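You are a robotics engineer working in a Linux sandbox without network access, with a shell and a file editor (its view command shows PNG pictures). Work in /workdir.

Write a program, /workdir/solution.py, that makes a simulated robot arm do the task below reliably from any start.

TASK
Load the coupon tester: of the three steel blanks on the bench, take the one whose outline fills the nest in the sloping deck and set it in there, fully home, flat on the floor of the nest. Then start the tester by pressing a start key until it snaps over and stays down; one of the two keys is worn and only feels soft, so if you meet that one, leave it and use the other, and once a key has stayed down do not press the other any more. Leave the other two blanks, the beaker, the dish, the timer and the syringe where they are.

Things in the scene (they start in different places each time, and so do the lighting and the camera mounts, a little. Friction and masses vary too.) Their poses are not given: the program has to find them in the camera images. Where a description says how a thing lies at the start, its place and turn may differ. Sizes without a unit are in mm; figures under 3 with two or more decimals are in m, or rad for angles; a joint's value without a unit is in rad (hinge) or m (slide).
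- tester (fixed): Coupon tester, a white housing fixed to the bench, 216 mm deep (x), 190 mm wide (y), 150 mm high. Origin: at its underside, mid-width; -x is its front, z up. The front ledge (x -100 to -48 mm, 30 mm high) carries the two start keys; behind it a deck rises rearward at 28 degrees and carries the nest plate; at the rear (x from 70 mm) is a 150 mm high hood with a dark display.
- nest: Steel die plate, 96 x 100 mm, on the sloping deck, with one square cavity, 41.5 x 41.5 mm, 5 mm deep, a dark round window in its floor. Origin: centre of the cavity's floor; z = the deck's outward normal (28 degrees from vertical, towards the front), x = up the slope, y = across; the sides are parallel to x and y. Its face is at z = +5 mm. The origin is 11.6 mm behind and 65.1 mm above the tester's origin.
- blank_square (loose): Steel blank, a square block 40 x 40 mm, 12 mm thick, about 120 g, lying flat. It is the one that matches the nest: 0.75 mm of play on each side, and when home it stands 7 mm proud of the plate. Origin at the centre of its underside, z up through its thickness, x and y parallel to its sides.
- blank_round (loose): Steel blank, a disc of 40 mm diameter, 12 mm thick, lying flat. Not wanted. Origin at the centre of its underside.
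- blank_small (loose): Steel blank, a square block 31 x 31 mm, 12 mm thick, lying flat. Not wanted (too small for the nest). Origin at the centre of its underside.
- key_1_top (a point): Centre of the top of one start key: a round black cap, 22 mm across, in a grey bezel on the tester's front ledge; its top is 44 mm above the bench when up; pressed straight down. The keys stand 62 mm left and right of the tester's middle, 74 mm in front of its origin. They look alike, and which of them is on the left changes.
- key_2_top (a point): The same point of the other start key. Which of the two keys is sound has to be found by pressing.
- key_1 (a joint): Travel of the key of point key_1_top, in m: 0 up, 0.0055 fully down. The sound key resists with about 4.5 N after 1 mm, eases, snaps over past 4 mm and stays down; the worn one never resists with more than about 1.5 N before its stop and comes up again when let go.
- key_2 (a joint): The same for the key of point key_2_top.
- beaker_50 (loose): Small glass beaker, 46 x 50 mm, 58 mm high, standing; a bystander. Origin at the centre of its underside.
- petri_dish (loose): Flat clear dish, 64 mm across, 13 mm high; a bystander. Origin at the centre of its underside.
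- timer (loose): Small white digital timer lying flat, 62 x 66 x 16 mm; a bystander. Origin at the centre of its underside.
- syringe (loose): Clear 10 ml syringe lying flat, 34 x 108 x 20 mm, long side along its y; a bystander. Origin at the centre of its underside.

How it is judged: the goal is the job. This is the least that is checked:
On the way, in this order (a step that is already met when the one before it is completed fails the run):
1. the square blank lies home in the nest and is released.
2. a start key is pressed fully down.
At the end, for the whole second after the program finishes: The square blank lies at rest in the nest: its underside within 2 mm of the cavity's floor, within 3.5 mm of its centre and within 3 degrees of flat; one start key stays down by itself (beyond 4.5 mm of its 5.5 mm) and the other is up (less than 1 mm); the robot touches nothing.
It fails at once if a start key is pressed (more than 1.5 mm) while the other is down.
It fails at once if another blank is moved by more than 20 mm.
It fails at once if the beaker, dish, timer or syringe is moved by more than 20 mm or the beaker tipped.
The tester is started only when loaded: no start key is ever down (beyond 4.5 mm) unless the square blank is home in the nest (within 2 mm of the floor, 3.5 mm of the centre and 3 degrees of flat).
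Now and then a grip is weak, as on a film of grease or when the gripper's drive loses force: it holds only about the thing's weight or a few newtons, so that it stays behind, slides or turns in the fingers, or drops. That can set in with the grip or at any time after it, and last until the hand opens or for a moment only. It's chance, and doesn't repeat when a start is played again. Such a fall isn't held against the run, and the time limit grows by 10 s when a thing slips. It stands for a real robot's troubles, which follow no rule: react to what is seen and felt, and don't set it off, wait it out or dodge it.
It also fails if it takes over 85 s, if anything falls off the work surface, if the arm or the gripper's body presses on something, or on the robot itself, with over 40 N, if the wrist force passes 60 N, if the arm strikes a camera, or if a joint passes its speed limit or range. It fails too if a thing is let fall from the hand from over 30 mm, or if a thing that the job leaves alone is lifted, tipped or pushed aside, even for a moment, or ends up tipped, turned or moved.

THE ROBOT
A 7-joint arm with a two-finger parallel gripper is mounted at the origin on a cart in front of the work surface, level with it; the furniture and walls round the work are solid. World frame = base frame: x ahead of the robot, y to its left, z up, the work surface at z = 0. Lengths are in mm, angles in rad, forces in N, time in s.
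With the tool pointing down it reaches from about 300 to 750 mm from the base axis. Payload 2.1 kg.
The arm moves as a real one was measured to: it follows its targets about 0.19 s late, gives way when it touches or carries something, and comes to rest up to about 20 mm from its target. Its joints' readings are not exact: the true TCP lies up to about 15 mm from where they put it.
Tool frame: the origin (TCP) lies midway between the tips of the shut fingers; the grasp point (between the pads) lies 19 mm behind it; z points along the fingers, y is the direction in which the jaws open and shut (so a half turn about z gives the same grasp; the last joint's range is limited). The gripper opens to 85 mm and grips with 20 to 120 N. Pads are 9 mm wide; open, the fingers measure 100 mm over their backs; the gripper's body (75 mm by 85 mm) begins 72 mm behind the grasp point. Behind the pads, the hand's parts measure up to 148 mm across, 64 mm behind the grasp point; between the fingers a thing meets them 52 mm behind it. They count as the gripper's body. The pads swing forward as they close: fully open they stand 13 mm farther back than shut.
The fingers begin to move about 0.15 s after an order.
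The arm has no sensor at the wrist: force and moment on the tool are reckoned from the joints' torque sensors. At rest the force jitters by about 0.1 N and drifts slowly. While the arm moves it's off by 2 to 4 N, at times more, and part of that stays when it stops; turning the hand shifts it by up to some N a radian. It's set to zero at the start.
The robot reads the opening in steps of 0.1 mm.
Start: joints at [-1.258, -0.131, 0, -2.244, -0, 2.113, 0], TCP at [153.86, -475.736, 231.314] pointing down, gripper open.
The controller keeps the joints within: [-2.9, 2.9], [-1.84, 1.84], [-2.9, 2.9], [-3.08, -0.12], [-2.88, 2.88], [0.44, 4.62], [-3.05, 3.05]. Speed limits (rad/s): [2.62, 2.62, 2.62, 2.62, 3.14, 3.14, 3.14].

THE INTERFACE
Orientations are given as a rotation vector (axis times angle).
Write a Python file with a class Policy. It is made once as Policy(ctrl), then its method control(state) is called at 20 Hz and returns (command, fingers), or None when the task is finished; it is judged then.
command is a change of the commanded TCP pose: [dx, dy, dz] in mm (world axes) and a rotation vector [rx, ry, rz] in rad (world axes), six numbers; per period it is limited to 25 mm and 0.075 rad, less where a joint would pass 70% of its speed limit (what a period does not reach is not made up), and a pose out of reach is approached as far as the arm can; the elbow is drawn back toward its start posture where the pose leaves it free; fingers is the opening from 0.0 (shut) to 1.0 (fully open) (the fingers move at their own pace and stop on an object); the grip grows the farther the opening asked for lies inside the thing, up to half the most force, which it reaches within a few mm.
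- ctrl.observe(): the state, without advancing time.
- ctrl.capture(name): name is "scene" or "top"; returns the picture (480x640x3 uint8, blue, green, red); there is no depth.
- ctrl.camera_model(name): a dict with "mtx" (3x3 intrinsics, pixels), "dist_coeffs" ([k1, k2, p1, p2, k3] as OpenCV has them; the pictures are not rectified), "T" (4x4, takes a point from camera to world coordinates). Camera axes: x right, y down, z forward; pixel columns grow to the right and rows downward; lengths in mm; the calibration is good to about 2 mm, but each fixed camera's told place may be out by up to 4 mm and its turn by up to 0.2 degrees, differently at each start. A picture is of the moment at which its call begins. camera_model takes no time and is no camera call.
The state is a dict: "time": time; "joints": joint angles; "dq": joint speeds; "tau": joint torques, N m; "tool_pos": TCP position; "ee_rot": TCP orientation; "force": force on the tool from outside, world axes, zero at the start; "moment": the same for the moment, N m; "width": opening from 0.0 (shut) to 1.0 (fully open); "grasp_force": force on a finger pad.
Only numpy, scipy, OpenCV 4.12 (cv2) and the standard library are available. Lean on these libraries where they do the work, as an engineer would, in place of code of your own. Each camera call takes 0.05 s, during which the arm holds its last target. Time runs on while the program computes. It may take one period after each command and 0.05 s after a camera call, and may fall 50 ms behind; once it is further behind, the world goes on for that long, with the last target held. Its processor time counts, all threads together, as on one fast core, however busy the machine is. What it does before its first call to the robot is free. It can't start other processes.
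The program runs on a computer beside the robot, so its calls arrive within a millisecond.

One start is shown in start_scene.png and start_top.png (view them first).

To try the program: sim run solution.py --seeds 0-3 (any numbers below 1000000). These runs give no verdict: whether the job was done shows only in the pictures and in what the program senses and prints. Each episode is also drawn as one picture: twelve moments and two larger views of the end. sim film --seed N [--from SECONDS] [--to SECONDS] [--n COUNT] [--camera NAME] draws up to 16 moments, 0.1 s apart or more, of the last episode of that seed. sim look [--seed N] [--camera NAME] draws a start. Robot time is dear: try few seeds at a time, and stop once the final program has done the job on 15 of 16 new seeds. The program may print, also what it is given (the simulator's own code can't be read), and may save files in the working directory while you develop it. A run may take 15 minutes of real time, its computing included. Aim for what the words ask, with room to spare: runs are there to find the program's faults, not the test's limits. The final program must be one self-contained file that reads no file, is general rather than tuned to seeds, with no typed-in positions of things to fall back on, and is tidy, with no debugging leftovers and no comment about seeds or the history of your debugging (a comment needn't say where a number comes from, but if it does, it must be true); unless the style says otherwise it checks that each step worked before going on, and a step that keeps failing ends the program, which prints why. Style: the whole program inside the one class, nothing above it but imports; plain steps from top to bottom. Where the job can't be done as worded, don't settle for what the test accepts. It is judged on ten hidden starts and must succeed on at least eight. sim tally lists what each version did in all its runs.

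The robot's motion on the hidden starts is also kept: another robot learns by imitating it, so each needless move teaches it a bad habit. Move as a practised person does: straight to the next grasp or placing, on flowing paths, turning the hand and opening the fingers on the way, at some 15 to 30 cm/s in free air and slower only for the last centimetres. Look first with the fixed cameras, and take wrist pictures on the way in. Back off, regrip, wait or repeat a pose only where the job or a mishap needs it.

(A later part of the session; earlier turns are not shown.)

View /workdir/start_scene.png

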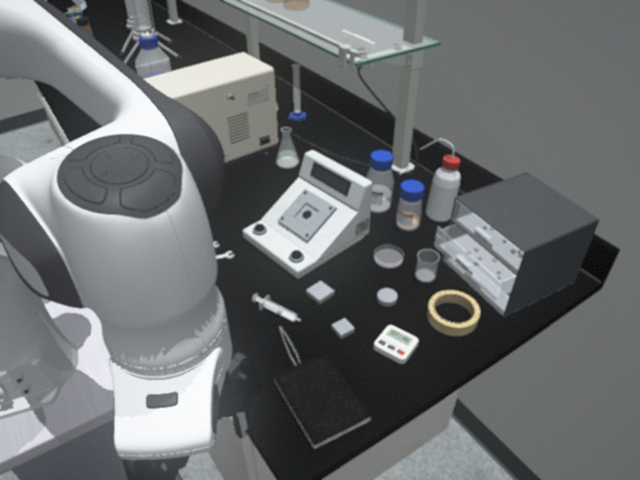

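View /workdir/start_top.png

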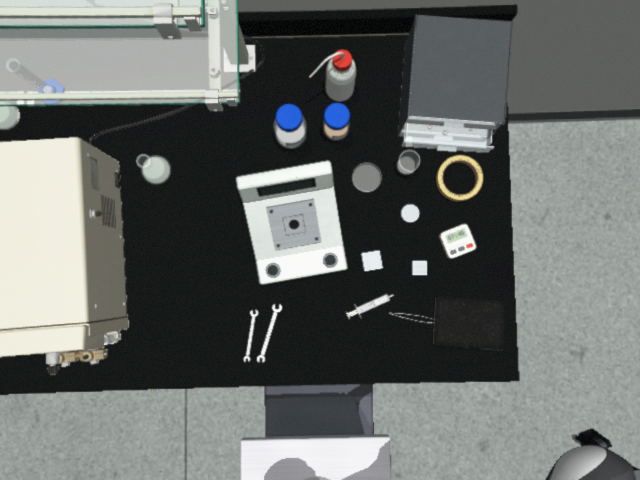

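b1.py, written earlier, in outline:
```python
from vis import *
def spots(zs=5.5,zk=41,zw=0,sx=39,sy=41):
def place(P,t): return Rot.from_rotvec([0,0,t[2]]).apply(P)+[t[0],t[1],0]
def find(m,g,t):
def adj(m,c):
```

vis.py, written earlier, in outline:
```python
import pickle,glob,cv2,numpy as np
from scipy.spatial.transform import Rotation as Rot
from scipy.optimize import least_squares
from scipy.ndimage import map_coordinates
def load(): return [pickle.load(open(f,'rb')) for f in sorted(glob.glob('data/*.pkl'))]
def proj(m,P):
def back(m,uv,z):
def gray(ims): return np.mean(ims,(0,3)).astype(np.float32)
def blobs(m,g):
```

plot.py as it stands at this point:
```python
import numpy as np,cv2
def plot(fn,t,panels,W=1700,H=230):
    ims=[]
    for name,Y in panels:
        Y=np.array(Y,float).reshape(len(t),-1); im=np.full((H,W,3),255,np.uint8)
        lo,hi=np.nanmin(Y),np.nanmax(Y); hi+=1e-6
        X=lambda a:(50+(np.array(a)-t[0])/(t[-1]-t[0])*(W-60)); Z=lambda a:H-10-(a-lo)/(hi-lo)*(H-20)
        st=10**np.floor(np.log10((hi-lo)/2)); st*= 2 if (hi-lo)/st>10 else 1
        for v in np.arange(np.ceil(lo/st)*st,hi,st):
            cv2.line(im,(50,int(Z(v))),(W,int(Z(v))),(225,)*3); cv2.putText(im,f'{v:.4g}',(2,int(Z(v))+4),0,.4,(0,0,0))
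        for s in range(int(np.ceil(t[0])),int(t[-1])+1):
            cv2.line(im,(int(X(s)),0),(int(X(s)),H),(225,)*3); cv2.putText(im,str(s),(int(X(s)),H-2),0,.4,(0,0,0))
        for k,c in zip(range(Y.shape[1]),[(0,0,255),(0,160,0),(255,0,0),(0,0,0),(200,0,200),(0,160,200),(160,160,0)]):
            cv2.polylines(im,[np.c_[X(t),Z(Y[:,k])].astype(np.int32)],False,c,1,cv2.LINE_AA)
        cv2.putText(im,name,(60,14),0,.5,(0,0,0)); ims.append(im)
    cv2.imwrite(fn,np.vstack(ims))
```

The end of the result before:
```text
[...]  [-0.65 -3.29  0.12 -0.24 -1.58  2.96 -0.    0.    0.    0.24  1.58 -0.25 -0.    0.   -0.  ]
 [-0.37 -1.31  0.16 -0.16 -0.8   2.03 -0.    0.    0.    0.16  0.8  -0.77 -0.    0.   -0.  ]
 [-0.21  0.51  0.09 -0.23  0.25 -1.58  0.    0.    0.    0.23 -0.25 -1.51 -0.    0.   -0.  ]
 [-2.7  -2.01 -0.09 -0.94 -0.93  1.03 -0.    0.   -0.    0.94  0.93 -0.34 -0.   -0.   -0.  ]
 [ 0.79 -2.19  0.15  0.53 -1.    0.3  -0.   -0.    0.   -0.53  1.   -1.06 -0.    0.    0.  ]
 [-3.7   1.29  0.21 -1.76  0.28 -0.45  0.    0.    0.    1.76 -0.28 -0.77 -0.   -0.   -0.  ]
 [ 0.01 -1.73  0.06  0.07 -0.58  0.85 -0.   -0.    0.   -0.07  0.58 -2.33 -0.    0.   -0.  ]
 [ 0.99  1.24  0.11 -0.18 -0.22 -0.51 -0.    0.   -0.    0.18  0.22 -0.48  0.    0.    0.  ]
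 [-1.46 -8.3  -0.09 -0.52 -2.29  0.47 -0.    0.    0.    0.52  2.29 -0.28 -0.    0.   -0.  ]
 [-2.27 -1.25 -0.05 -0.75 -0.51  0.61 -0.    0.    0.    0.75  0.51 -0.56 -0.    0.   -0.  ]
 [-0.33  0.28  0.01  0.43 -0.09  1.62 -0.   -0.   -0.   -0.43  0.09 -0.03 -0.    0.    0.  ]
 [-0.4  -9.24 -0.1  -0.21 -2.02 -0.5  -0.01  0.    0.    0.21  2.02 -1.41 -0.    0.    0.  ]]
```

```bash
cd /workdir; cat > m1.py <<'E'
from b1 import *
from numpy.lib.stride_tricks import sliding_window_view as swv
import itertools,time
def box(x,y,z): return np.array(list(itertools.product(x,y,z)),float)
DARK,LIGHT,SKIP,TOP,SA,SB=1,2,3,4,5,6
def setback(w): return np.interp(w,[0,20,30,40,50,60,68,76,85],[0,0.1,.6,1.6,3.2,5.4,7.5,9.9,13])
def blank_faces(m,p,R):
    eye=R.inv().apply(m['T'][:3,3]-p); sx,sy=np.sign(eye[:2])*20
    return [(R.apply(v)+p,k) for v,k in [(box([sx],[-20,20],[0,12]),SA),(box([-20,20],[sy],[0,12]),SB),(box([-20,20],[-20,20],[12]),TOP)]]
def hand(m,p,R,w,blank=None):
    eye=R.inv().apply(m['T'][:3,3]-p); b=setback(w); h=w/2; parts=[]
    for s in(-1,1):
        for x,y,z,k in [(4.5,(0,1),(-46,0),DARK),(4.75,(1,7.5),(-38,0),LIGHT),(9,(2,8),(-55,-18),LIGHT),(6.5,(8,14),(-58,-24),DARK)]:
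            v=box([-x,x],s*(h+np.array(y)),np.array(z)-b); parts.append((-abs(v[:,1].mean()-eye[1]),[(R.apply(v)+p,k)]))
    if blank is not None: parts.append((-abs(eye[1]),blank_faces(m,*blank)))
    out=[q for _,l in sorted(parts,key=lambda a:a[0]) for q in l]
    for s in(-1,1):
        v=np.vstack([box([-14,14],s*(h+np.array([1,24])),[-56-b]),box([-18,18],s*np.array([5,72]),[-115])]); out.append((R.apply(v)+p,DARK))
    v=box([-40,40],[-76,76],[-200,-85]); out.append((R.apply(v)+p,SKIP))
    return out
def tone(I): return np.tanh(I/110)
def match(m,g,bg,solids,centre,reach=9,half=24,dbg=None):
    c=proj(m,centre).round().astype(int); N=2*half+1; S=4
    lab=np.zeros((N*S,N*S),np.uint8)
    for v,k in solids:
        uv=((proj(m,v)-c+half+.5)*S-.5)*16
        cv2.fillConvexPoly(lab,cv2.convexHull(uv.round().astype(np.int32)),k,shift=4)
    cov=np.stack([cv2.GaussianBlur(cv2.resize((lab==k).astype(np.float32),(N,N),interpolation=cv2.INTER_AREA),(0,0),.8) for k in range(7)],-1)
    W=cv2.dilate((cov[...,[LIGHT,TOP,SA,SB]].sum(-1)>.2).astype(np.uint8),np.ones((3,3)),iterations=4)*(cov[...,SKIP]<.05)
    ys,xs=np.nonzero(W); C=cov[ys,xs]; xs=xs+c[0]-half; ys=ys+c[1]-half
    lev=np.array([20,125,0,190,130,130.])
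    sh=np.mgrid[-reach:reach+1,-reach:reach+1].reshape(2,-1).T
    X=xs+sh[:,:1]; Y=ys+sh[:,1:]
    r=tone(g[Y,X])-tone(C[:,0]*bg[Y,X]*.9+(C[:,1:]@lev).astype(np.float32))
    cost=np.log1p((r/.2)**2).mean(1); s0=sh[cost.argmin()]
    def f(x):
        q=[ys+x[1],xs+x[0]]
        return np.r_[(tone(map_coordinates(g,q,order=1))-tone(C[:,0]*map_coordinates(bg,q,order=1)*x[2]+C[:,1:]@(lev*x[3:])))/.1,(x[2:]-1)/.15]
    r=least_squares(f,np.r_[s0+.01,np.ones(7)],loss='soft_l1',max_nfev=12,ftol=1e-3)
    x=r.x
    if dbg is not None:
        a=cv2.getRectSubPix(g,(N,N),tuple(c+x[:2])); b=cv2.getRectSubPix(bg,(N,N),tuple(c+x[:2]))*x[2]*cov[...,0]+cov[...,1:]@(lev*x[3:])
        im=np.vstack([a,b*(.6+.4*W)]); dbg.append(cv2.resize((255*np.clip(im/255,0,1)**.6).astype(np.uint8),None,fx=4,fy=4,interpolation=cv2.INTER_CUBIC))
    return x,np.sqrt(np.mean(r.fun**2))*.1,np.sqrt(np.diag(np.linalg.inv(r.jac.T@r.jac))[:2])
if __name__=='__main__':
  rows=[]
  for k,f in enumerate(sorted(glob.glob('log/e*.pkl'))[:2]):
    L,P,M,(b,c)=pickle.load(open(f,'rb')); t=np.array(c[1:]); bg={n:gray(P['start'][n]) for n in M}
    uv=[find(M[n],bg[n],t) for n in M]
    def f(x):
        Q=place(spots(5,41,0),x[:3])
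        return np.r_[(proj(adj(M['top'],x[3:9]),Q)-uv[0]).ravel()/.2,(proj(adj(M['scene'],x[9:]),Q)-uv[1])[:5].ravel()/.2,x[3:]/np.tile([2.3]*3+[.002]*3,2)]
    x=least_squares(f,np.r_[t,np.zeros(12)],loss='soft_l1').x; M={'top':adj(M['top'],x[3:9]),'scene':adj(M['scene'],x[9:])}
    dbg=[]
    for key,n in [(k,'scene') for k in('h130','h40','touch')]+[(k,n) for k in('n90','n35','ntouch') for n in M]:
        st=P[key]['st']; p=st['tool_pos']; R=Rot.from_rotvec(st['ee_rot']); w=st['width']*85; bl=None
        if k==0 and key[0]=='n': w=40; bl=(p+R.apply([7,0,-1.6]),R*Rot.from_rotvec([np.pi,0,0]))
        t0=time.time(); r=match(M[n],gray(P[key][n]),bg[n],hand(M[n],p,R,w,bl),p+R.apply([0,0,-15]),dbg=dbg)
        print(key,n,*r,round(time.time()-t0,3))
    rows.append(np.hstack(dbg))
  cv2.imwrite('z.png',np.vstack(rows))
E
OMP_NUM_THREADS=1 python3 m1.py
```

View /workdir/z.png

```text
h130 scene [-3.95 -0.95  1.25  1.26  1.21  1.    1.    1.    1.  ] 0.06601247010129321 [0.02 0.02] 0.05
h40 scene [-3.89 -1.9   0.73  1.    1.05  1.    1.    1.    1.  ] 0.0649145166315223 [0.02 0.03] 0.021
touch scene [-3.99 -0.94  0.79  1.13  1.23  1.    1.    1.    1.  ] 0.06995613500463334 [0.03 0.01] 0.022
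n90 top [-6.89  1.04  0.97  1.    1.    1.    0.92  1.09  1.  ] 0.018285127273238704 [0.06 0.02] 0.023
n90 scene [-3.72  0.06  1.13  1.17  1.07  1.    1.17  1.08  1.23] 0.04037701909893588 [0.05 0.08] 0.018
n35 top [ 1.03 -0.96  0.99  1.    1.    1.    0.91  1.03  1.04] 0.017885138059086272 [0.01 0.01] 0.021
n35 scene [-3.94  0.02  0.98  0.97  1.03  1.    1.07  0.89  1.18] 0.07111418589587969 [0.04 0.03] 0.015
ntouch top [-1.97  0.01  1.    1.    1.    1.    0.91  1.06  1.01] 0.00891652774571925 [0.03 0.02] 0.022
ntouch scene [-2.9   3.02  1.12  2.23  1.33  1.    1.01  0.95  1.06] 0.08160007757851015 [0.03 0.05] 0.016
h130 scene [-2.13 -1.96  1.17  2.71  1.16  1.    1.    1.    1.  ] 0.06897055845799178 [0.02 0.02] 0.031
h40 scene [-2.89 -1.87  0.72  1.83  1.09  1.    1.    1.    1.  ] 0.07379847594124239 [0.03 0.02] 0.031
touch scene [-2.85 -1.05  0.93  1.76  1.2   1.    1.    1.    1.  ] 0.0730728861110355 [0.02 0.02] 0.027
n90 top [-9.29 -4.95  1.04  1.01  1.28  1.    1.    1.    1.  ] 0.022584719983786295 [0.27 0.17] 0.016
n90 scene [0.02 2.01 1.19 3.25 1.16 1.   1.   1.   1.  ] 0.0904701224207215 [0.02 0.02] 0.019
n35 top [3.01 1.01 1.   1.   1.   1.   1.   1.   1.  ] 0.013495053040175772 [0.09 0.02] 0.015
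n35 scene [-1.94 -1.03  1.15  3.12  1.18  1.    1.    1.    1.  ] 0.08073855404667685 [0.02 0.02] 0.022
ntouch top [0.02 0.   1.   0.99 1.07 1.   1.   1.   1.  ] 0.018952530505738696 [0.02 0.02] 0.016
ntouch scene [-0.97 -0.97  1.04  3.09  1.21  1.    1.    1.    1.  ] 0.08798294748377265 [0.01 0.02] 0.02
```

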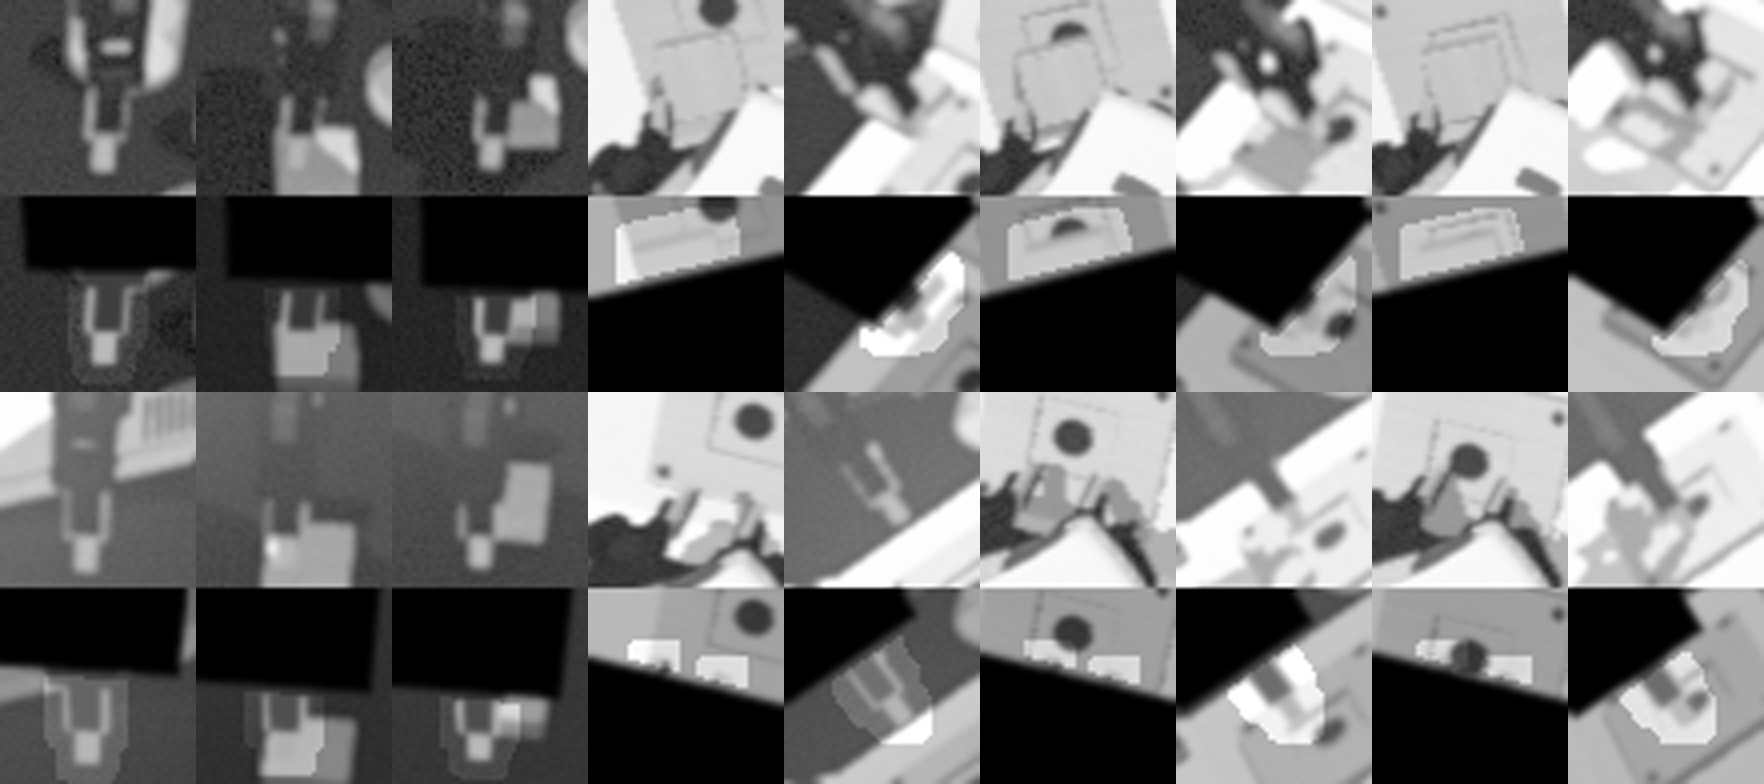

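```bash
cd /workdir; cat > solution.py <<'E'
import itertools

import cv2
import numpy as np
from scipy.ndimage import map_coordinates
from scipy.optimize import least_squares
from scipy.spatial.transform import Rotation as Rot


class Policy:
    """Loads the square blank into the tester's nest and starts the tester. Units: mm, rad, N, s."""

    DT = 0.05
    LAG = 0.19
    UP = np.array([0.0, 0.0, 1.0])
    DOWN = Rot.from_rotvec([np.pi, 0, 0])
    SLOPE = Rot.from_rotvec([0, -np.radians(28), 0])
    NEST = np.array([11.6, 0, 65.1])
    KEYS = np.array([[-74.0, -62, 44], [-74.0, 62, 44]])
    OPEN = 66.0
    GRIP_HEIGHT = 6.0
    BACKGROUND, DARK, LIGHT, IGNORE, FACE, SIDE_X, SIDE_Y = range(7)

    def __init__(self, ctrl):
        self.ctrl = ctrl
        self.steps = self.job()

    def control(self, state):
        self.sense(state)
        try:
            next(self.steps)
        except StopIteration:
            return None
        except RuntimeError as reason:
            print("Stopped:", reason)
            return None
        return self.command(), self.opening / 85

    def note(self, *a):
        pass

    # ------------------------------------------------------------------ the job

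    def job(self):
        self.begin()
        self.survey()
        yield from self.pick()
        yield from self.carry()
        yield from self.seat()
        yield from self.let_go()
        for key in self.KEYS:
            yield from self.press(key)
            break

    def pick(self):
        centre, yaw = self.blank
        R = self.turn(yaw) * self.DOWN
        self.opening = self.OPEN
        back = self.setback(self.OPEN)
        low = centre + self.UP * (20 - back)
        looks = [105, 70]
        for _ in self.glide([centre + self.UP * 170, centre + self.UP * 150, low], R, turning=(0, 0.7), end_speed=35):
            if looks and self.pos[2] < looks[0]:
                looks.pop(0)
                self.sight("scene")
            yield
        yield from self.feel(-self.UP, 30, 45, lambda: self.state["grasp_force"] > 0.6)
        self.learn(self.UP[None], [-back - self.pos[2]], 0.3)
        self.note('touch', self.offset)
        self.sight("scene")
        self.hold_here()
        target = centre + self.UP * (self.GRIP_HEIGHT - self.setback(40))
        yield from self.glide([target], R, speed=60)
        yield from self.wait(1.0, lambda: abs(self.pos[2] - target[2]) < 0.5)
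        self.opening = 25
        yield from self.wait(0.8, lambda: self.state["grasp_force"] > 40)
        in_hand = self.rot.inv().apply(centre - self.pos) * [1, 0, 1]
        self.note('grip', in_hand, self.width, self.state['grasp_force'])
        if self.state["grasp_force"] < 40:
            raise RuntimeError('weak')
        self.in_hand = in_hand
        self.erase_blank()

    def carry(self):
        origin, frame = self.nest
        tilt = frame * Rot.from_euler("xy", [-5, -10], degrees=True)
        R = tilt * self.DOWN
        normal = frame.apply(self.UP)
        corner = origin + frame.apply([-15.5, 16.5, 5])
        entry = corner - tilt.apply([-20, 20, 0]) - R.apply(self.in_hand)
        start = self.ref
        top = entry[2] + 55
        seen = False
        for _ in self.glide([[*start[:2], top], [*start[:2], top + 10], [*start[:2], top + 10], entry + normal * 70, entry + normal * 50, entry + normal * 8], R, turning=(0.03, 0.4), end_speed=20, speed=250):
            if self.state["grasp_force"] < 20:
                raise RuntimeError('lost')
            if not seen and (self.rot * R.inv()).magnitude() < 0.08:
                seen = True
                self.sight("top")
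                self.sight("scene")
            if seen == 1 and np.linalg.norm(self.pos - entry) < 45:
                seen = 2
                self.sight("scene")
            yield

    def seat(self):
        origin, frame = self.nest
        normal = frame.apply(self.UP)
        yield from self.wait(0.0)
        yield from self.feel(-normal, 18, 8, lambda: False)
        zero = self.force_mean
        pad = self.state["grasp_force"]
        yield from self.feel(-normal, 18, 25, lambda: (self.force - zero) @ normal > 2.5)
        self.note('contact', self.in_nest([-20, 20, 0]))
        for _ in self.wait(1.6):
            self.lean(frame.apply([-6, 6, -3]), zero)
            yield
        self.note('corner', self.in_nest([-20, 20, 0]))
        R0 = self.ref_rot
        swing = (frame * self.DOWN * R0.inv()).as_rotvec()
        pivot = self.in_hand + [-20, 0, 0]
        for share in self.ease(np.arange(1, 21) / 20):
            R = Rot.from_rotvec(swing * share) * R0
            self.sent_goal = self.sent_goal + self.ref_rot.apply(pivot) - R.apply(pivot)
            self.ref_rot = R
            self.lean(frame.apply([-5, 4 * (1 - share), -4 - 4 * share]), zero)
            yield
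        for _ in self.wait(0.8):
            self.lean(frame.apply([-2, 0, -10]), zero)
            yield
        self.note('flat', self.in_nest([0, 0, 0]))
        for _ in self.wait(0.4):
            self.lean(frame.apply([0, 0, -1]), zero)
            yield

    def let_go(self):
        origin, frame = self.nest
        self.offset = self.offset - frame.apply(self.in_nest([0, 0, 0]))
        self.eased_offset = self.offset
        self.hold_here()
        self.opening = 60
        yield from self.wait(0.6, lambda: self.width > 50)
        self.in_hand = None
        yield from self.glide([self.ref + frame.apply([0, 0, 45])], self.ref_rot)
        yield from self.wait(0.2)
        self.picture("top")
        self.picture("scene")

    def press(self, key):
        top = self.tester[0] + self.tester[1].apply(key)
        R = self.tester[1] * self.DOWN
        self.opening = 0
        seen = False
        for _ in self.glide([top + self.UP * 70, top + self.UP * 10], R, turning=(0, 0.8), end_speed=20, speed=200):
            if not seen and self.pos[2] < top[2] + 40:
                seen = True
                self.sight("scene")
            yield
        yield from self.feel(-self.UP, 15, 4, lambda: False)
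        zero = self.force_mean
        yield from self.feel(-self.UP, 12, 40, lambda: (self.force - zero)[2] > 10)
        self.note('pressed', self.pos - top)
        self.hold_here()
        yield from self.glide([top + self.UP * 50], R, speed=100)
        yield from self.wait(0.3)
        self.picture("scene")
        self.picture("top")

    def in_nest(self, point):
        origin, frame = self.nest
        return frame.inv().apply(self.pos + self.rot.apply(self.in_hand + self.DOWN.apply(point)) - origin)

    # ------------------------------------------------------------------ moving

    def begin(self):
        self.opening = self.width
        self.in_hand = None
        self.sent, self.sent_rot = self.read.copy(), self.rot
        self.ref, self.ref_rot, self.speed = self.pos, self.rot, 0.0
        self.eased_offset = self.offset
        self.bias, self.rot_bias = np.zeros(3), np.zeros(3)
        self.trail = [(self.now, self.read, self.rot)]
        self.sent_goal, self.leaning = self.sent, False

    def sense(self, state):
        if not hasattr(self, "state"):
            self.offset, self.doubt = np.array([0, 0, -3.0]), np.diag([7.0, 7.0, 3.0]) ** 2
            self.read, self.force_mean = state["tool_pos"], state["force"]
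            self.learnt_at = None
        self.state, self.now = state, state["time"]
        self.read, self.rot = state["tool_pos"], Rot.from_rotvec(state["ee_rot"])
        self.width, self.force = state["width"] * 85, state["force"]
        self.force_mean = 0.75 * self.force_mean + 0.25 * self.force

    @property
    def pos(self):
        return self.read + self.offset

    def command(self):
        self.eased_offset = self.eased_offset + self.limit(self.offset - self.eased_offset, 2.0)
        goal = self.ref - self.eased_offset
        now = self.ctrl.observe()["time"]
        self.trail = self.trail[-12:] + [(now, goal, self.ref_rot)]
        times = [t for t, _, _ in self.trail]
        errors = [np.r_[p - self.read, (R * self.rot.inv()).as_rotvec()] for _, p, R in self.trail]
        error = np.array([np.interp(self.now - self.LAG + self.DT / 2, times, e) for e in np.transpose(errors)])
        gain = 4.0 / (1 + (self.speed / 80) ** 2)
        self.rot_bias = self.limit(self.rot_bias + gain * self.DT * error[3:], 0.07)
        if not self.leaning:
            self.bias = self.limit(self.bias + gain * self.DT * error[:3], 25)
            self.sent_goal = goal + self.bias + 0.12 * gain * error[:3]
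        self.leaning = False
        move = self.limit(self.sent_goal - self.sent, 24)
        turn = self.limit((Rot.from_rotvec(self.rot_bias) * self.ref_rot * self.sent_rot.inv()).as_rotvec(), 0.07)
        self.sent, self.sent_rot = self.sent + move, Rot.from_rotvec(turn) * self.sent_rot
        return np.r_[move, turn]

    def glide(self, points, R, speed=290, end_speed=0, turning=(0, 1)):
        curve = np.array([self.ref, *points], float)[:, None].repeat(200, 1)
        u = np.linspace(0, 1, 200)[:, None]
        while len(curve) > 1:
            curve = curve[:-1] * (1 - u) + curve[1:] * u
        curve = curve[0]
        arc = np.r_[0, np.cumsum(np.linalg.norm(np.diff(curve, axis=0), axis=1) + 1e-6)]
        R0 = self.ref_rot
        swing = (R * R0.inv()).as_rotvec()
        share = self.ease((arc / arc[-1] - turning[0]) / (turning[1] - turning[0]))
        pace = np.minimum(speed, 1.1 / (np.gradient(share, arc) * np.linalg.norm(swing) + 1e-9))
        pace = np.minimum(pace, np.sqrt(self.speed ** 2 + 2 * 600 * arc))
        pace = np.minimum(pace, np.sqrt(end_speed ** 2 + 2 * 350 * (arc[-1] - arc)))
        times = np.r_[0, np.cumsum(2 * np.diff(arc) / (pace[1:] + pace[:-1]))]
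        t, before = 0.0, self.now - self.DT
        while t < times[-1]:
            t, before = t + min(self.now - before, 1.5 * self.DT), self.now
            self.ref = np.array([np.interp(t, times, c) for c in curve.T])
            self.ref_rot = Rot.from_rotvec(swing * np.interp(t, times, share)) * R0
            self.speed = np.interp(t, times, pace)
            yield

    def feel(self, direction, speed, distance, met):
        self.speed = speed
        for _ in range(round(distance / speed / self.DT)):
            if met():
                return True
            self.ref = self.ref + direction * speed * self.DT
            yield
        return False

    def lean(self, push, zero):
        self.leaning, self.speed = True, 0.0
        self.sent_goal = self.sent_goal + self.limit(4.0 * (push + self.force - zero), 35) * self.DT

    def hold_here(self):
        self.ref, self.speed = self.read + self.eased_offset, 0.0
        self.trail = [(t, self.read, R) for t, _, R in self.trail]
        self.bias = self.sent - self.read

    def wait(self, seconds, done=lambda: False):
        end = self.now + seconds
        self.speed = 0.0
        while self.now < end - 1e-6:
            if done():
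                return True
            yield
        return done()

    @staticmethod
    def limit(vector, length):
        return vector * min(1.0, length / (np.linalg.norm(vector) + 1e-12))

    @staticmethod
    def ease(share):
        share = np.clip(share, 0, 1)
        return share * share * (3 - 2 * share)

    @staticmethod
    def turn(yaw):
        return Rot.from_rotvec([0, 0, yaw])

    # ------------------------------------------------------------------ seeing

    def picture(self, name):
        return self.ctrl.capture(name).mean(2, dtype=np.float32)

    @staticmethod
    def project(cam, points):
        local = (np.asarray(points, float) - cam["T"][:3, 3]) @ cam["T"][:3, :3]
        pixels, _ = cv2.projectPoints(local.reshape(-1, 3), np.zeros(3), np.zeros(3), cam["mtx"], cam["dist_coeffs"])
        return pixels.reshape(*local.shape[:-1], 2)

    @staticmethod
    def unproject(cam, pixels, height):
        rays = cv2.undistortPoints(np.asarray(pixels, float).reshape(-1, 1, 2), cam["mtx"], cam["dist_coeffs"])[:, 0]
        rays = np.c_[rays, np.ones(len(rays))] @ cam["T"][:3, :3].T
        eye = cam["T"][:3, 3]
        return eye + rays * ((height - eye[2]) / rays[:, 2:])

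    def survey(self):
        self.cams = {name: self.ctrl.camera_model(name) for name in ("top", "scene")}
        self.empty = {name: self.picture(name) for name in self.cams}
        self.locate_tester()
        self.blank = self.find_blank(self.empty["top"])

    def locate_tester(self):
        cam = self.cams["top"]
        outlines, tree = cv2.findContours(np.uint8(self.empty["top"] > 125), cv2.RETR_CCOMP, cv2.CHAIN_APPROX_NONE)
        holes = [c[:, 0].mean(0) for c, node in zip(outlines, tree[0]) if node[3] >= 0 and 40 < cv2.contourArea(c) < 260]
        windows = self.unproject(cam, holes, self.NEST[2])[:, :2]
        guesses = []
        for left, right in itertools.permutations(self.unproject(cam, holes, 42)[:, :2], 2):
            span = np.linalg.norm(left - right)
            rearward = np.array([left[1] - right[1], right[0] - left[0]]) / span
            origin = (left + right) / 2 + 74 * rearward
            miss = abs(span - 124) + np.linalg.norm(windows - origin - self.NEST[0] * rearward, axis=1).min()
            guesses.append((miss, *origin, np.arctan2(rearward[1], rearward[0])))
        miss, *guess = min(guesses)
        if miss > 12:
            raise RuntimeError("the tester was not found")

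        on_plate = [[0, 0, 0], *itertools.product([-39, 39], [-41, 41], [5])]
        marks = np.vstack([self.SLOPE.apply(on_plate) + self.NEST, self.KEYS - [0, 0, 3]])
        radii = [11, 4, 4, 4, 4, 11, 11]
        count = {"top": 7, "scene": 5}

        def placed(pose, name):
            return self.turn(pose[2]).apply(marks[:count[name]]) + [*pose[:2], 0]

        def corrected(name, change):
            T = self.cams[name]["T"].copy()
            T[:3, 3] += change[:3]
            T[:3, :3] = Rot.from_rotvec(change[3:] / 1000).as_matrix() @ T[:3, :3]
            return dict(self.cams[name], T=T)

        def misfit(x):
            parts = [(self.project(corrected(name, change), placed(x, name)) - seen[name]).ravel() / 0.2
                     for name, change in zip(count, x[3:].reshape(2, 6))]
            return np.concatenate(parts + [x[3:] / 2.2])

        seen = {name: self.dark_spots(name, placed(guess, name), radii) for name in count}
        x = least_squares(misfit, np.r_[guess, np.zeros(12)], loss="soft_l1", ftol=1e-4, x_scale="jac").x
        self.cams = {name: corrected(name, change) for name, change in zip(count, x[3:].reshape(2, 6))}
        self.tester = np.array([*x[:2], 0]), self.turn(x[2])
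        self.nest = self.tester[0] + self.tester[1].apply(self.NEST), self.tester[1] * self.SLOPE
        self.note('tester', x)

    def dark_spots(self, name, points, radii):
        cam, image = self.cams[name], self.empty[name]
        darkness = cv2.GaussianBlur(cv2.morphologyEx(image, cv2.MORPH_BLACKHAT, np.ones((15, 15))), (0, 0), 1)
        tries = self.project(cam, points) + np.mgrid[-10:11, -10:11].reshape(2, -1).T[:, None]
        spots = tries[np.sqrt(map_coordinates(darkness, tries.T[::-1], order=1)).sum(0).argmax()]
        y, x = np.mgrid[-8:9, -8:9]
        for spot, point, radius in zip(spots, points, radii):
            radius = radius * cam["mtx"][0, 0] / np.linalg.norm(point - cam["T"][:3, 3]) + 1
            inside, around = np.hypot(x, y) <= radius, np.hypot(x, y) <= radius + 2
            for _ in range(4):
                patch = cv2.getRectSubPix(image, (17, 17), tuple(spot))
                level = 0.4 * patch[inside].min() + 0.6 * np.percentile(patch[around], 80)
                weight = np.clip(level - patch, 1e-6, None) * inside
                spot += np.array([(weight * x).sum(), (weight * y).sum()]) / weight.sum()
        return spots

    def find_blank(self, image):
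        cam = self.cams["top"]
        found = []
        for outline in cv2.findContours(np.uint8(image > 110), cv2.RETR_LIST, cv2.CHAIN_APPROX_NONE)[0]:
            if not 200 < cv2.contourArea(outline) < 480:
                continue
            points = self.unproject(cam, outline, 12)[:, :2].astype(np.float32)
            centre, sides, angle = cv2.minAreaRect(points)
            fill = cv2.contourArea(points) / np.prod(sides)
            found.append((np.abs(np.array(sides) - 40.5).max() + 60 * max(0, 0.9 - fill), *centre, np.radians(angle)))
        miss, x, y, yaw = min(found)
        if miss > 4:
            raise RuntimeError("the square blank was not found")
        yaw = (yaw + np.radians(80)) % (np.pi / 2) - np.radians(80)
        self.note('blank', miss, x, y, np.degrees(yaw))
        return np.array([x, y, 0]), yaw

    def erase_blank(self):
        centre, yaw = self.blank
        corners = centre + self.turn(yaw).apply(self.box([-26, 26], [-26, 26], [-4, 16]))
        for name, cam in self.cams.items():
            hull = cv2.convexHull(np.int32(self.project(cam, corners).round()))
            x, y, w, h = cv2.boundingRect(hull)
            cv2.fillConvexPoly(self.empty[name], hull, float(np.percentile(self.empty[name][y:y + h, x:x + w], 15)))

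    @staticmethod
    def box(x, y, z):
        return np.array(list(itertools.product(x, y, z)), float)

    @staticmethod
    def setback(width):
        return np.interp(width, [0, 20, 40, 50, 68, 85], [0, 0.1, 1.6, 3.2, 7.5, 13])

    def blank_faces(self, cam, centre, R):
        x, y = 20 * np.sign(R.inv().apply(cam["T"][:3, 3] - centre)[:2])
        faces = [(self.box([x], [-20, 20], [0, 12]), self.SIDE_X), (self.box([-20, 20], [y], [0, 12]), self.SIDE_Y),
                 (self.box([-20, 20], [-20, 20], [12]), self.FACE)]
        return [(centre + R.apply(corners), shade) for corners, shade in faces]

    def hand_solids(self, cam, pos, R, width):
        held = self.in_hand is not None
        half = 20 if held else width / 2
        back = self.setback(2 * half)
        eye = R.inv().apply(cam["T"][:3, 3] - pos)[1]
        finger = [(4.5, (0, 1), (-46, 0), self.DARK), (4.75, (1, 7.5), (-38, 0), self.LIGHT),
                  (9, (2, 8), (-55, -18), self.LIGHT), (6.5, (8, 14), (-58, -24), self.DARK)]
        layers = [(abs(eye), self.blank_faces(cam, pos + R.apply(self.in_hand), R * self.DOWN))] if held else []
        for side, (x, y, z, shade) in itertools.product((-1, 1), finger):
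            corners = self.box([-x, x], side * (half + np.array(y)), np.array(z) - back)
            layers.append((abs(corners[:, 1].mean() - eye), [(pos + R.apply(corners), shade)]))
        solids = [solid for _, layer in sorted(layers, key=lambda layer: -layer[0]) for solid in layer]
        for side in (-1, 1):
            links = np.vstack([self.box([-14, 14], side * (half + np.array([1, 24])), [-56 - back]),
                               self.box([-18, 18], [side * 5, side * 72], [-115])])
            solids.append((pos + R.apply(links), self.DARK))
        return solids + [(pos + R.apply(self.box([-36, 36], [-40, 40], [-200, -100])), self.IGNORE)]

    def match(self, name, image, solids, around, reach):
        cam, empty, half, fine = self.cams[name], self.empty[name], 26, 4
        corner = np.int32(self.project(cam, around).round()) - half
        size = 2 * half + 1
        labels = np.zeros((size * fine, size * fine), np.uint8)
        for corners, shade in solids:
            pixels = (self.project(cam, corners) - corner + 0.5) * fine - 0.5
            cv2.fillConvexPoly(labels, cv2.convexHull(np.int32(pixels * 16)), shade, shift=4)
        cover = np.dstack([cv2.resize(np.float32(labels == k), (size, size), interpolation=cv2.INTER_AREA) for k in range(7)])
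        cover = cv2.GaussianBlur(cover, (0, 0), 0.9)
        bright = np.uint8(cover[..., [self.LIGHT, self.FACE, self.SIDE_X, self.SIDE_Y]].sum(2) > 0.2)
        rows, cols = np.nonzero(cv2.dilate(bright, None, iterations=3) * (cover[..., self.IGNORE] < 0.05))
        self._dbg = (cover, corner, size, rows, cols)
        cover, rows, cols = cover[rows, cols], rows + corner[1], cols + corner[0]
        levels = np.float32([25, 135, 0, 190, 150, 140])

        def difference(seen, behind, shades):
            return np.tanh(seen / 110) - np.tanh((cover[:, 0] * behind + cover[:, 1:] @ shades) / 110)

        def misfit(x):
            seen, behind = (map_coordinates(i, [rows + x[1], cols + x[0]], order=3, prefilter=False, output=float) for i in (image, empty))
            return np.r_[difference(seen, behind * x[2], levels * x[3:]) / 0.1, (x[2:] - 1) / 0.15]

        shifts = np.mgrid[-reach:reach + 1, -reach:reach + 1].reshape(2, -1).T
        at = np.clip(rows + shifts[:, 1:], 0, image.shape[0] - 1), np.clip(cols + shifts[:, :1], 0, image.shape[1] - 1)
        cost = np.log1p((difference(image[at], 0.9 * empty[at], levels) / 0.2) ** 2).sum(1)
        fit = least_squares(misfit, np.r_[shifts[cost.argmin()], np.ones(7)], loss="soft_l1", max_nfev=8, ftol=2e-3)
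        self._fit = (fit.x, levels)
        return fit.x[:2], 0.1 * np.sqrt(np.mean(fit.fun ** 2))

    def sight(self, name):
        state = self.ctrl.observe()
        image, cam = self.picture(name), self.cams[name]
        pos, R = state["tool_pos"] + self.offset, Rot.from_rotvec(state["ee_rot"])
        shift, misfit = self.match(name, image, self.hand_solids(cam, pos, R, state["width"] * 85), pos - R.apply([0, 0, 12]), 8)
        slope = (self.project(cam, pos + np.eye(3)) - self.project(cam, pos)).T
        self.learn(slope, shift, 0.4)
        self.note('sight', name, pos, shift, round(misfit, 3), self.offset)

    def learn(self, slope, surprise, noise):
        if self.learnt_at is not None:
            moved = np.linalg.norm(self.read - self.learnt_at[0]) + 300 * (self.rot * self.learnt_at[1].inv()).magnitude()
            self.doubt = self.doubt + np.eye(3) * (0.008 * moved) ** 2
        self.learnt_at = self.read, self.rot
        gain = self.doubt @ slope.T @ np.linalg.inv(slope @ self.doubt @ slope.T + noise ** 2 * np.eye(len(slope)))
        self.offset = self.offset + gain @ surprise
        self.doubt = self.doubt - gain @ slope @ self.doubt
E
cat > wrap.txt <<'E'

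import pickle, time, os
np.set_printoptions(precision=2,suppress=True,linewidth=200)
Base=Policy
class Policy(Base):
    def __init__(s,c):
        super().__init__(c); s.L=[]; s.P=[]; s.N=[]; s.V=[]; s.tag=None
    def note(s,*a):
        s.N.append((s.now,a)); print(f'{s.now:.2f}',*[round(float(x),2) if isinstance(x,(float,np.floating)) else x for x in a])
    def picture(s,n):
        st=s.ctrl.observe(); g=super().picture(n); s.P.append((n,st,g.round().astype(np.uint8),s.offset.copy(),s.in_hand,len(s.N))); return g
    def match(s,name,image,*a,**k):
        r=super().match(name,image,*a,**k); cov,c,N,rows,cols=s._dbg; x,lev=s._fit
        s.V.append((name,len(s.P)-1,cov,c,N,rows,cols,x,lev)); return r
    def control(s,st):
        r=super().control(st)
        s.L.append(dict(st,ref=s.ref,refr=s.ref_rot.as_rotvec(),sent=s.sent,off=s.offset,pos=s.pos))
        if r is None:
            fn=f'/workdir/log/r{int(s.tester[0][0])}_{int(s.tester[0][1])}.pkl'; print(fn)
            pickle.dump(dict(L=s.L,P=s.P,N=s.N,V=s.V,cams=s.cams,empty=s.empty,nest=s.nest,tester=s.tester),open(fn,'wb'))
        return r
E
cat > go.sh <<'E'
cat solution.py wrap.txt > dev.py; sim run dev.py --seeds $1
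E
cat > show.py <<'E'
from vis import *; from plot import plot; import sys
def crop(g,c,N=53,z=4):
    return cv2.resize((255*np.clip(cv2.getRectSubPix(g.astype(np.float32),(N,N),tuple(map(float,c)))/255,0,1)**.7).astype(np.uint8),(53*z,53*z),interpolation=cv2.INTER_CUBIC)
def matches(d):
    out=[]
    for name,i,cov,c,N,rows,cols,x,lev in d['V']:
        cc=c+N//2+x[:2]; W=np.zeros((N,N)); W[rows,cols]=1
        b=cv2.getRectSubPix(d['empty'][name],(N,N),tuple(cc))*x[2]*cov[...,0]+cov[...,1:]@(lev*x[3:])
        out.append(np.vstack([crop(d['P'][i][2],cc),crop(b*(.6+.4*W),(N//2,N//2))]))
    out=out[:9]; return np.hstack(out+[out[0]*0]*(9-len(out)))
def series(d,t0=0,t1=99):
    L=[l for l in d['L'] if t0<=l['time']<=t1]; A={k:np.array([l[k] for l in L]) for k in L[0]}; t=A['time']; o,F=d['nest']
    ref=np.array([np.interp(t-.19,t,c) for c in A['ref'].T]).T
    plot('z.png',t,[('pos-ref(delayed)',np.clip(A['pos']-ref,-15,15)),('rot',np.clip(np.degrees((Rot.from_rotvec(A['ee_rot'])*Rot.from_rotvec(A['refr']).inv()).as_rotvec()),-4,4)),('F nest',F.inv().apply(A['force'])),('pos nest',np.clip(F.inv().apply(A['pos']-o),-12,20)),('z',np.clip(A['pos'][:,2],-10,60)),('v',np.linalg.norm(np.gradient(A['tool_pos'],t,axis=0),axis=1)),('grip',np.c_[A['width']*85,A['grasp_force']])])
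if __name__=='__main__':
    D=[pickle.load(open(f'log/r{a}.pkl','rb')) for a in sys.argv[1:]]
    series(D[0]); cv2.imwrite('z0.png',np.vstack([matches(d) for d in D]))
E
sh go.sh 1-2
```

```text
seed 1: ran (18.8 s)
  peaks (forces smoothed over 0.04 s; joint_speed as a share of its limit): {'wrist_N': 22.12, 'joint_speed': 0.69}
  printed:
    0.00 tester [591.2  134.29   0.22   0.94  -0.62   0.55  -0.81  -1.11  -0.08  -0.94   0.62   0.1    0.75   0.78   1.03]
    0.00 blank 0.72 660.23 -127.01 -34.87
    2.70 sight scene [ 650.33 -120.63   97.34] [-3.95 -2.02] 0.09 [-3.43  8.25 -2.06]
    2.85 sight scene [ 656.   -108.75   61.62] [-0.04  0.15] 0.09 [-3.62  8.08 -2.07]
    3.95 touch [-1.8  10.2  -4.49]
    3.95 sight scene [ 664.21 -126.06   -6.99] [0.02 0.07] 0.08 [-1.85 10.09 -4.49]
    5.20 grip [ 2.46 -0.    6.11] 35.75 61.48
    6.70 sight top [634.38 -68.91 135.45] [1.87 0.06] 0.07 [-2.04  6.56 -4.35]
    6.70 sight scene [630.88 -59.44 136.54] [ 0.02 -0.74] 0.09 [-2.12  6.62 -2.69]
    7.70 sight scene [568.91 123.99 112.61] [-1.8   0.66] 0.08 [-5.3   7.66 -3.56]
    8.50 contact [-16.96  11.07   1.41]
    10.10 corner [-18.26  25.92  -0.92]
    11.90 flat [-0.82  3.97  0.64]
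    14.50 sight scene [528.41  53.91  81.03] [-0.77 -2.89] 0.05 [-2.92  7.47  0.51]
    16.35 pressed [ 0.54 -1.93 -1.68]
    /workdir/log/r591_134.pkl
seed 2: ran (18.55 s)
  peaks (forces smoothed over 0.04 s; joint_speed as a share of its limit): {'wrist_N': 20.14, 'joint_speed': 0.7}
  printed:
    0.00 tester [584.41 174.28  -0.2   -0.77   0.01  -0.17   0.14   1.44   0.84   0.77  -0.01   0.09  -0.78  -0.32  -1.65]
    0.00 blank 0.65 594.89 -214.42 -28.41
    2.35 sight scene [ 585.96 -207.3   101.45] [-3.66 -3.23] 0.07 [-1.34  9.5  -1.69]
    2.50 sight scene [ 593.48 -194.25   65.58] [-0.15  0.1 ] 0.07 [-1.57  9.46 -1.69]
    3.70 touch [ 0.22 11.49 -4.3 ]
    3.70 sight scene [ 599.98 -215.51   -6.99] [0.26 0.27] 0.11 [ 0.2 11.  -4.3]
    5.05 grip [2.24 0.   6.58] 35.6 61.63
    7.30 sight top [557.87 112.7  125.78] [5.54 0.89] 0.06 [-1.8   0.25 -5.5 ]
    7.30 sight scene [555.21 112.3  124.05] [-0.92 -2.39] 0.07 [-2.81  0.09  0.79]
    7.70 sight scene [565.03 148.89 111.54] [-0.78 -0.23] 0.07 [-3.46  0.43  1.18]
    8.70 contact [-11.34  11.65   4.57]
    10.30 corner [-18.96  19.34   2.54]
    12.10 flat [-0.16 -1.37  4.29]
    14.70 sight scene [497.55 112.19  78.5 ] [-2.46 -1.86] 0.08 [-4.3   5.08  0.5 ]
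    16.05 pressed [ 2.82 -9.16 -1.91]
    /workdir/log/r584_174.pkl
seed 1 drawn, picture: /workdir/pics/film_21_1.png
seed 2 drawn, picture: /workdir/pics/film_21_2.png
2 run
```

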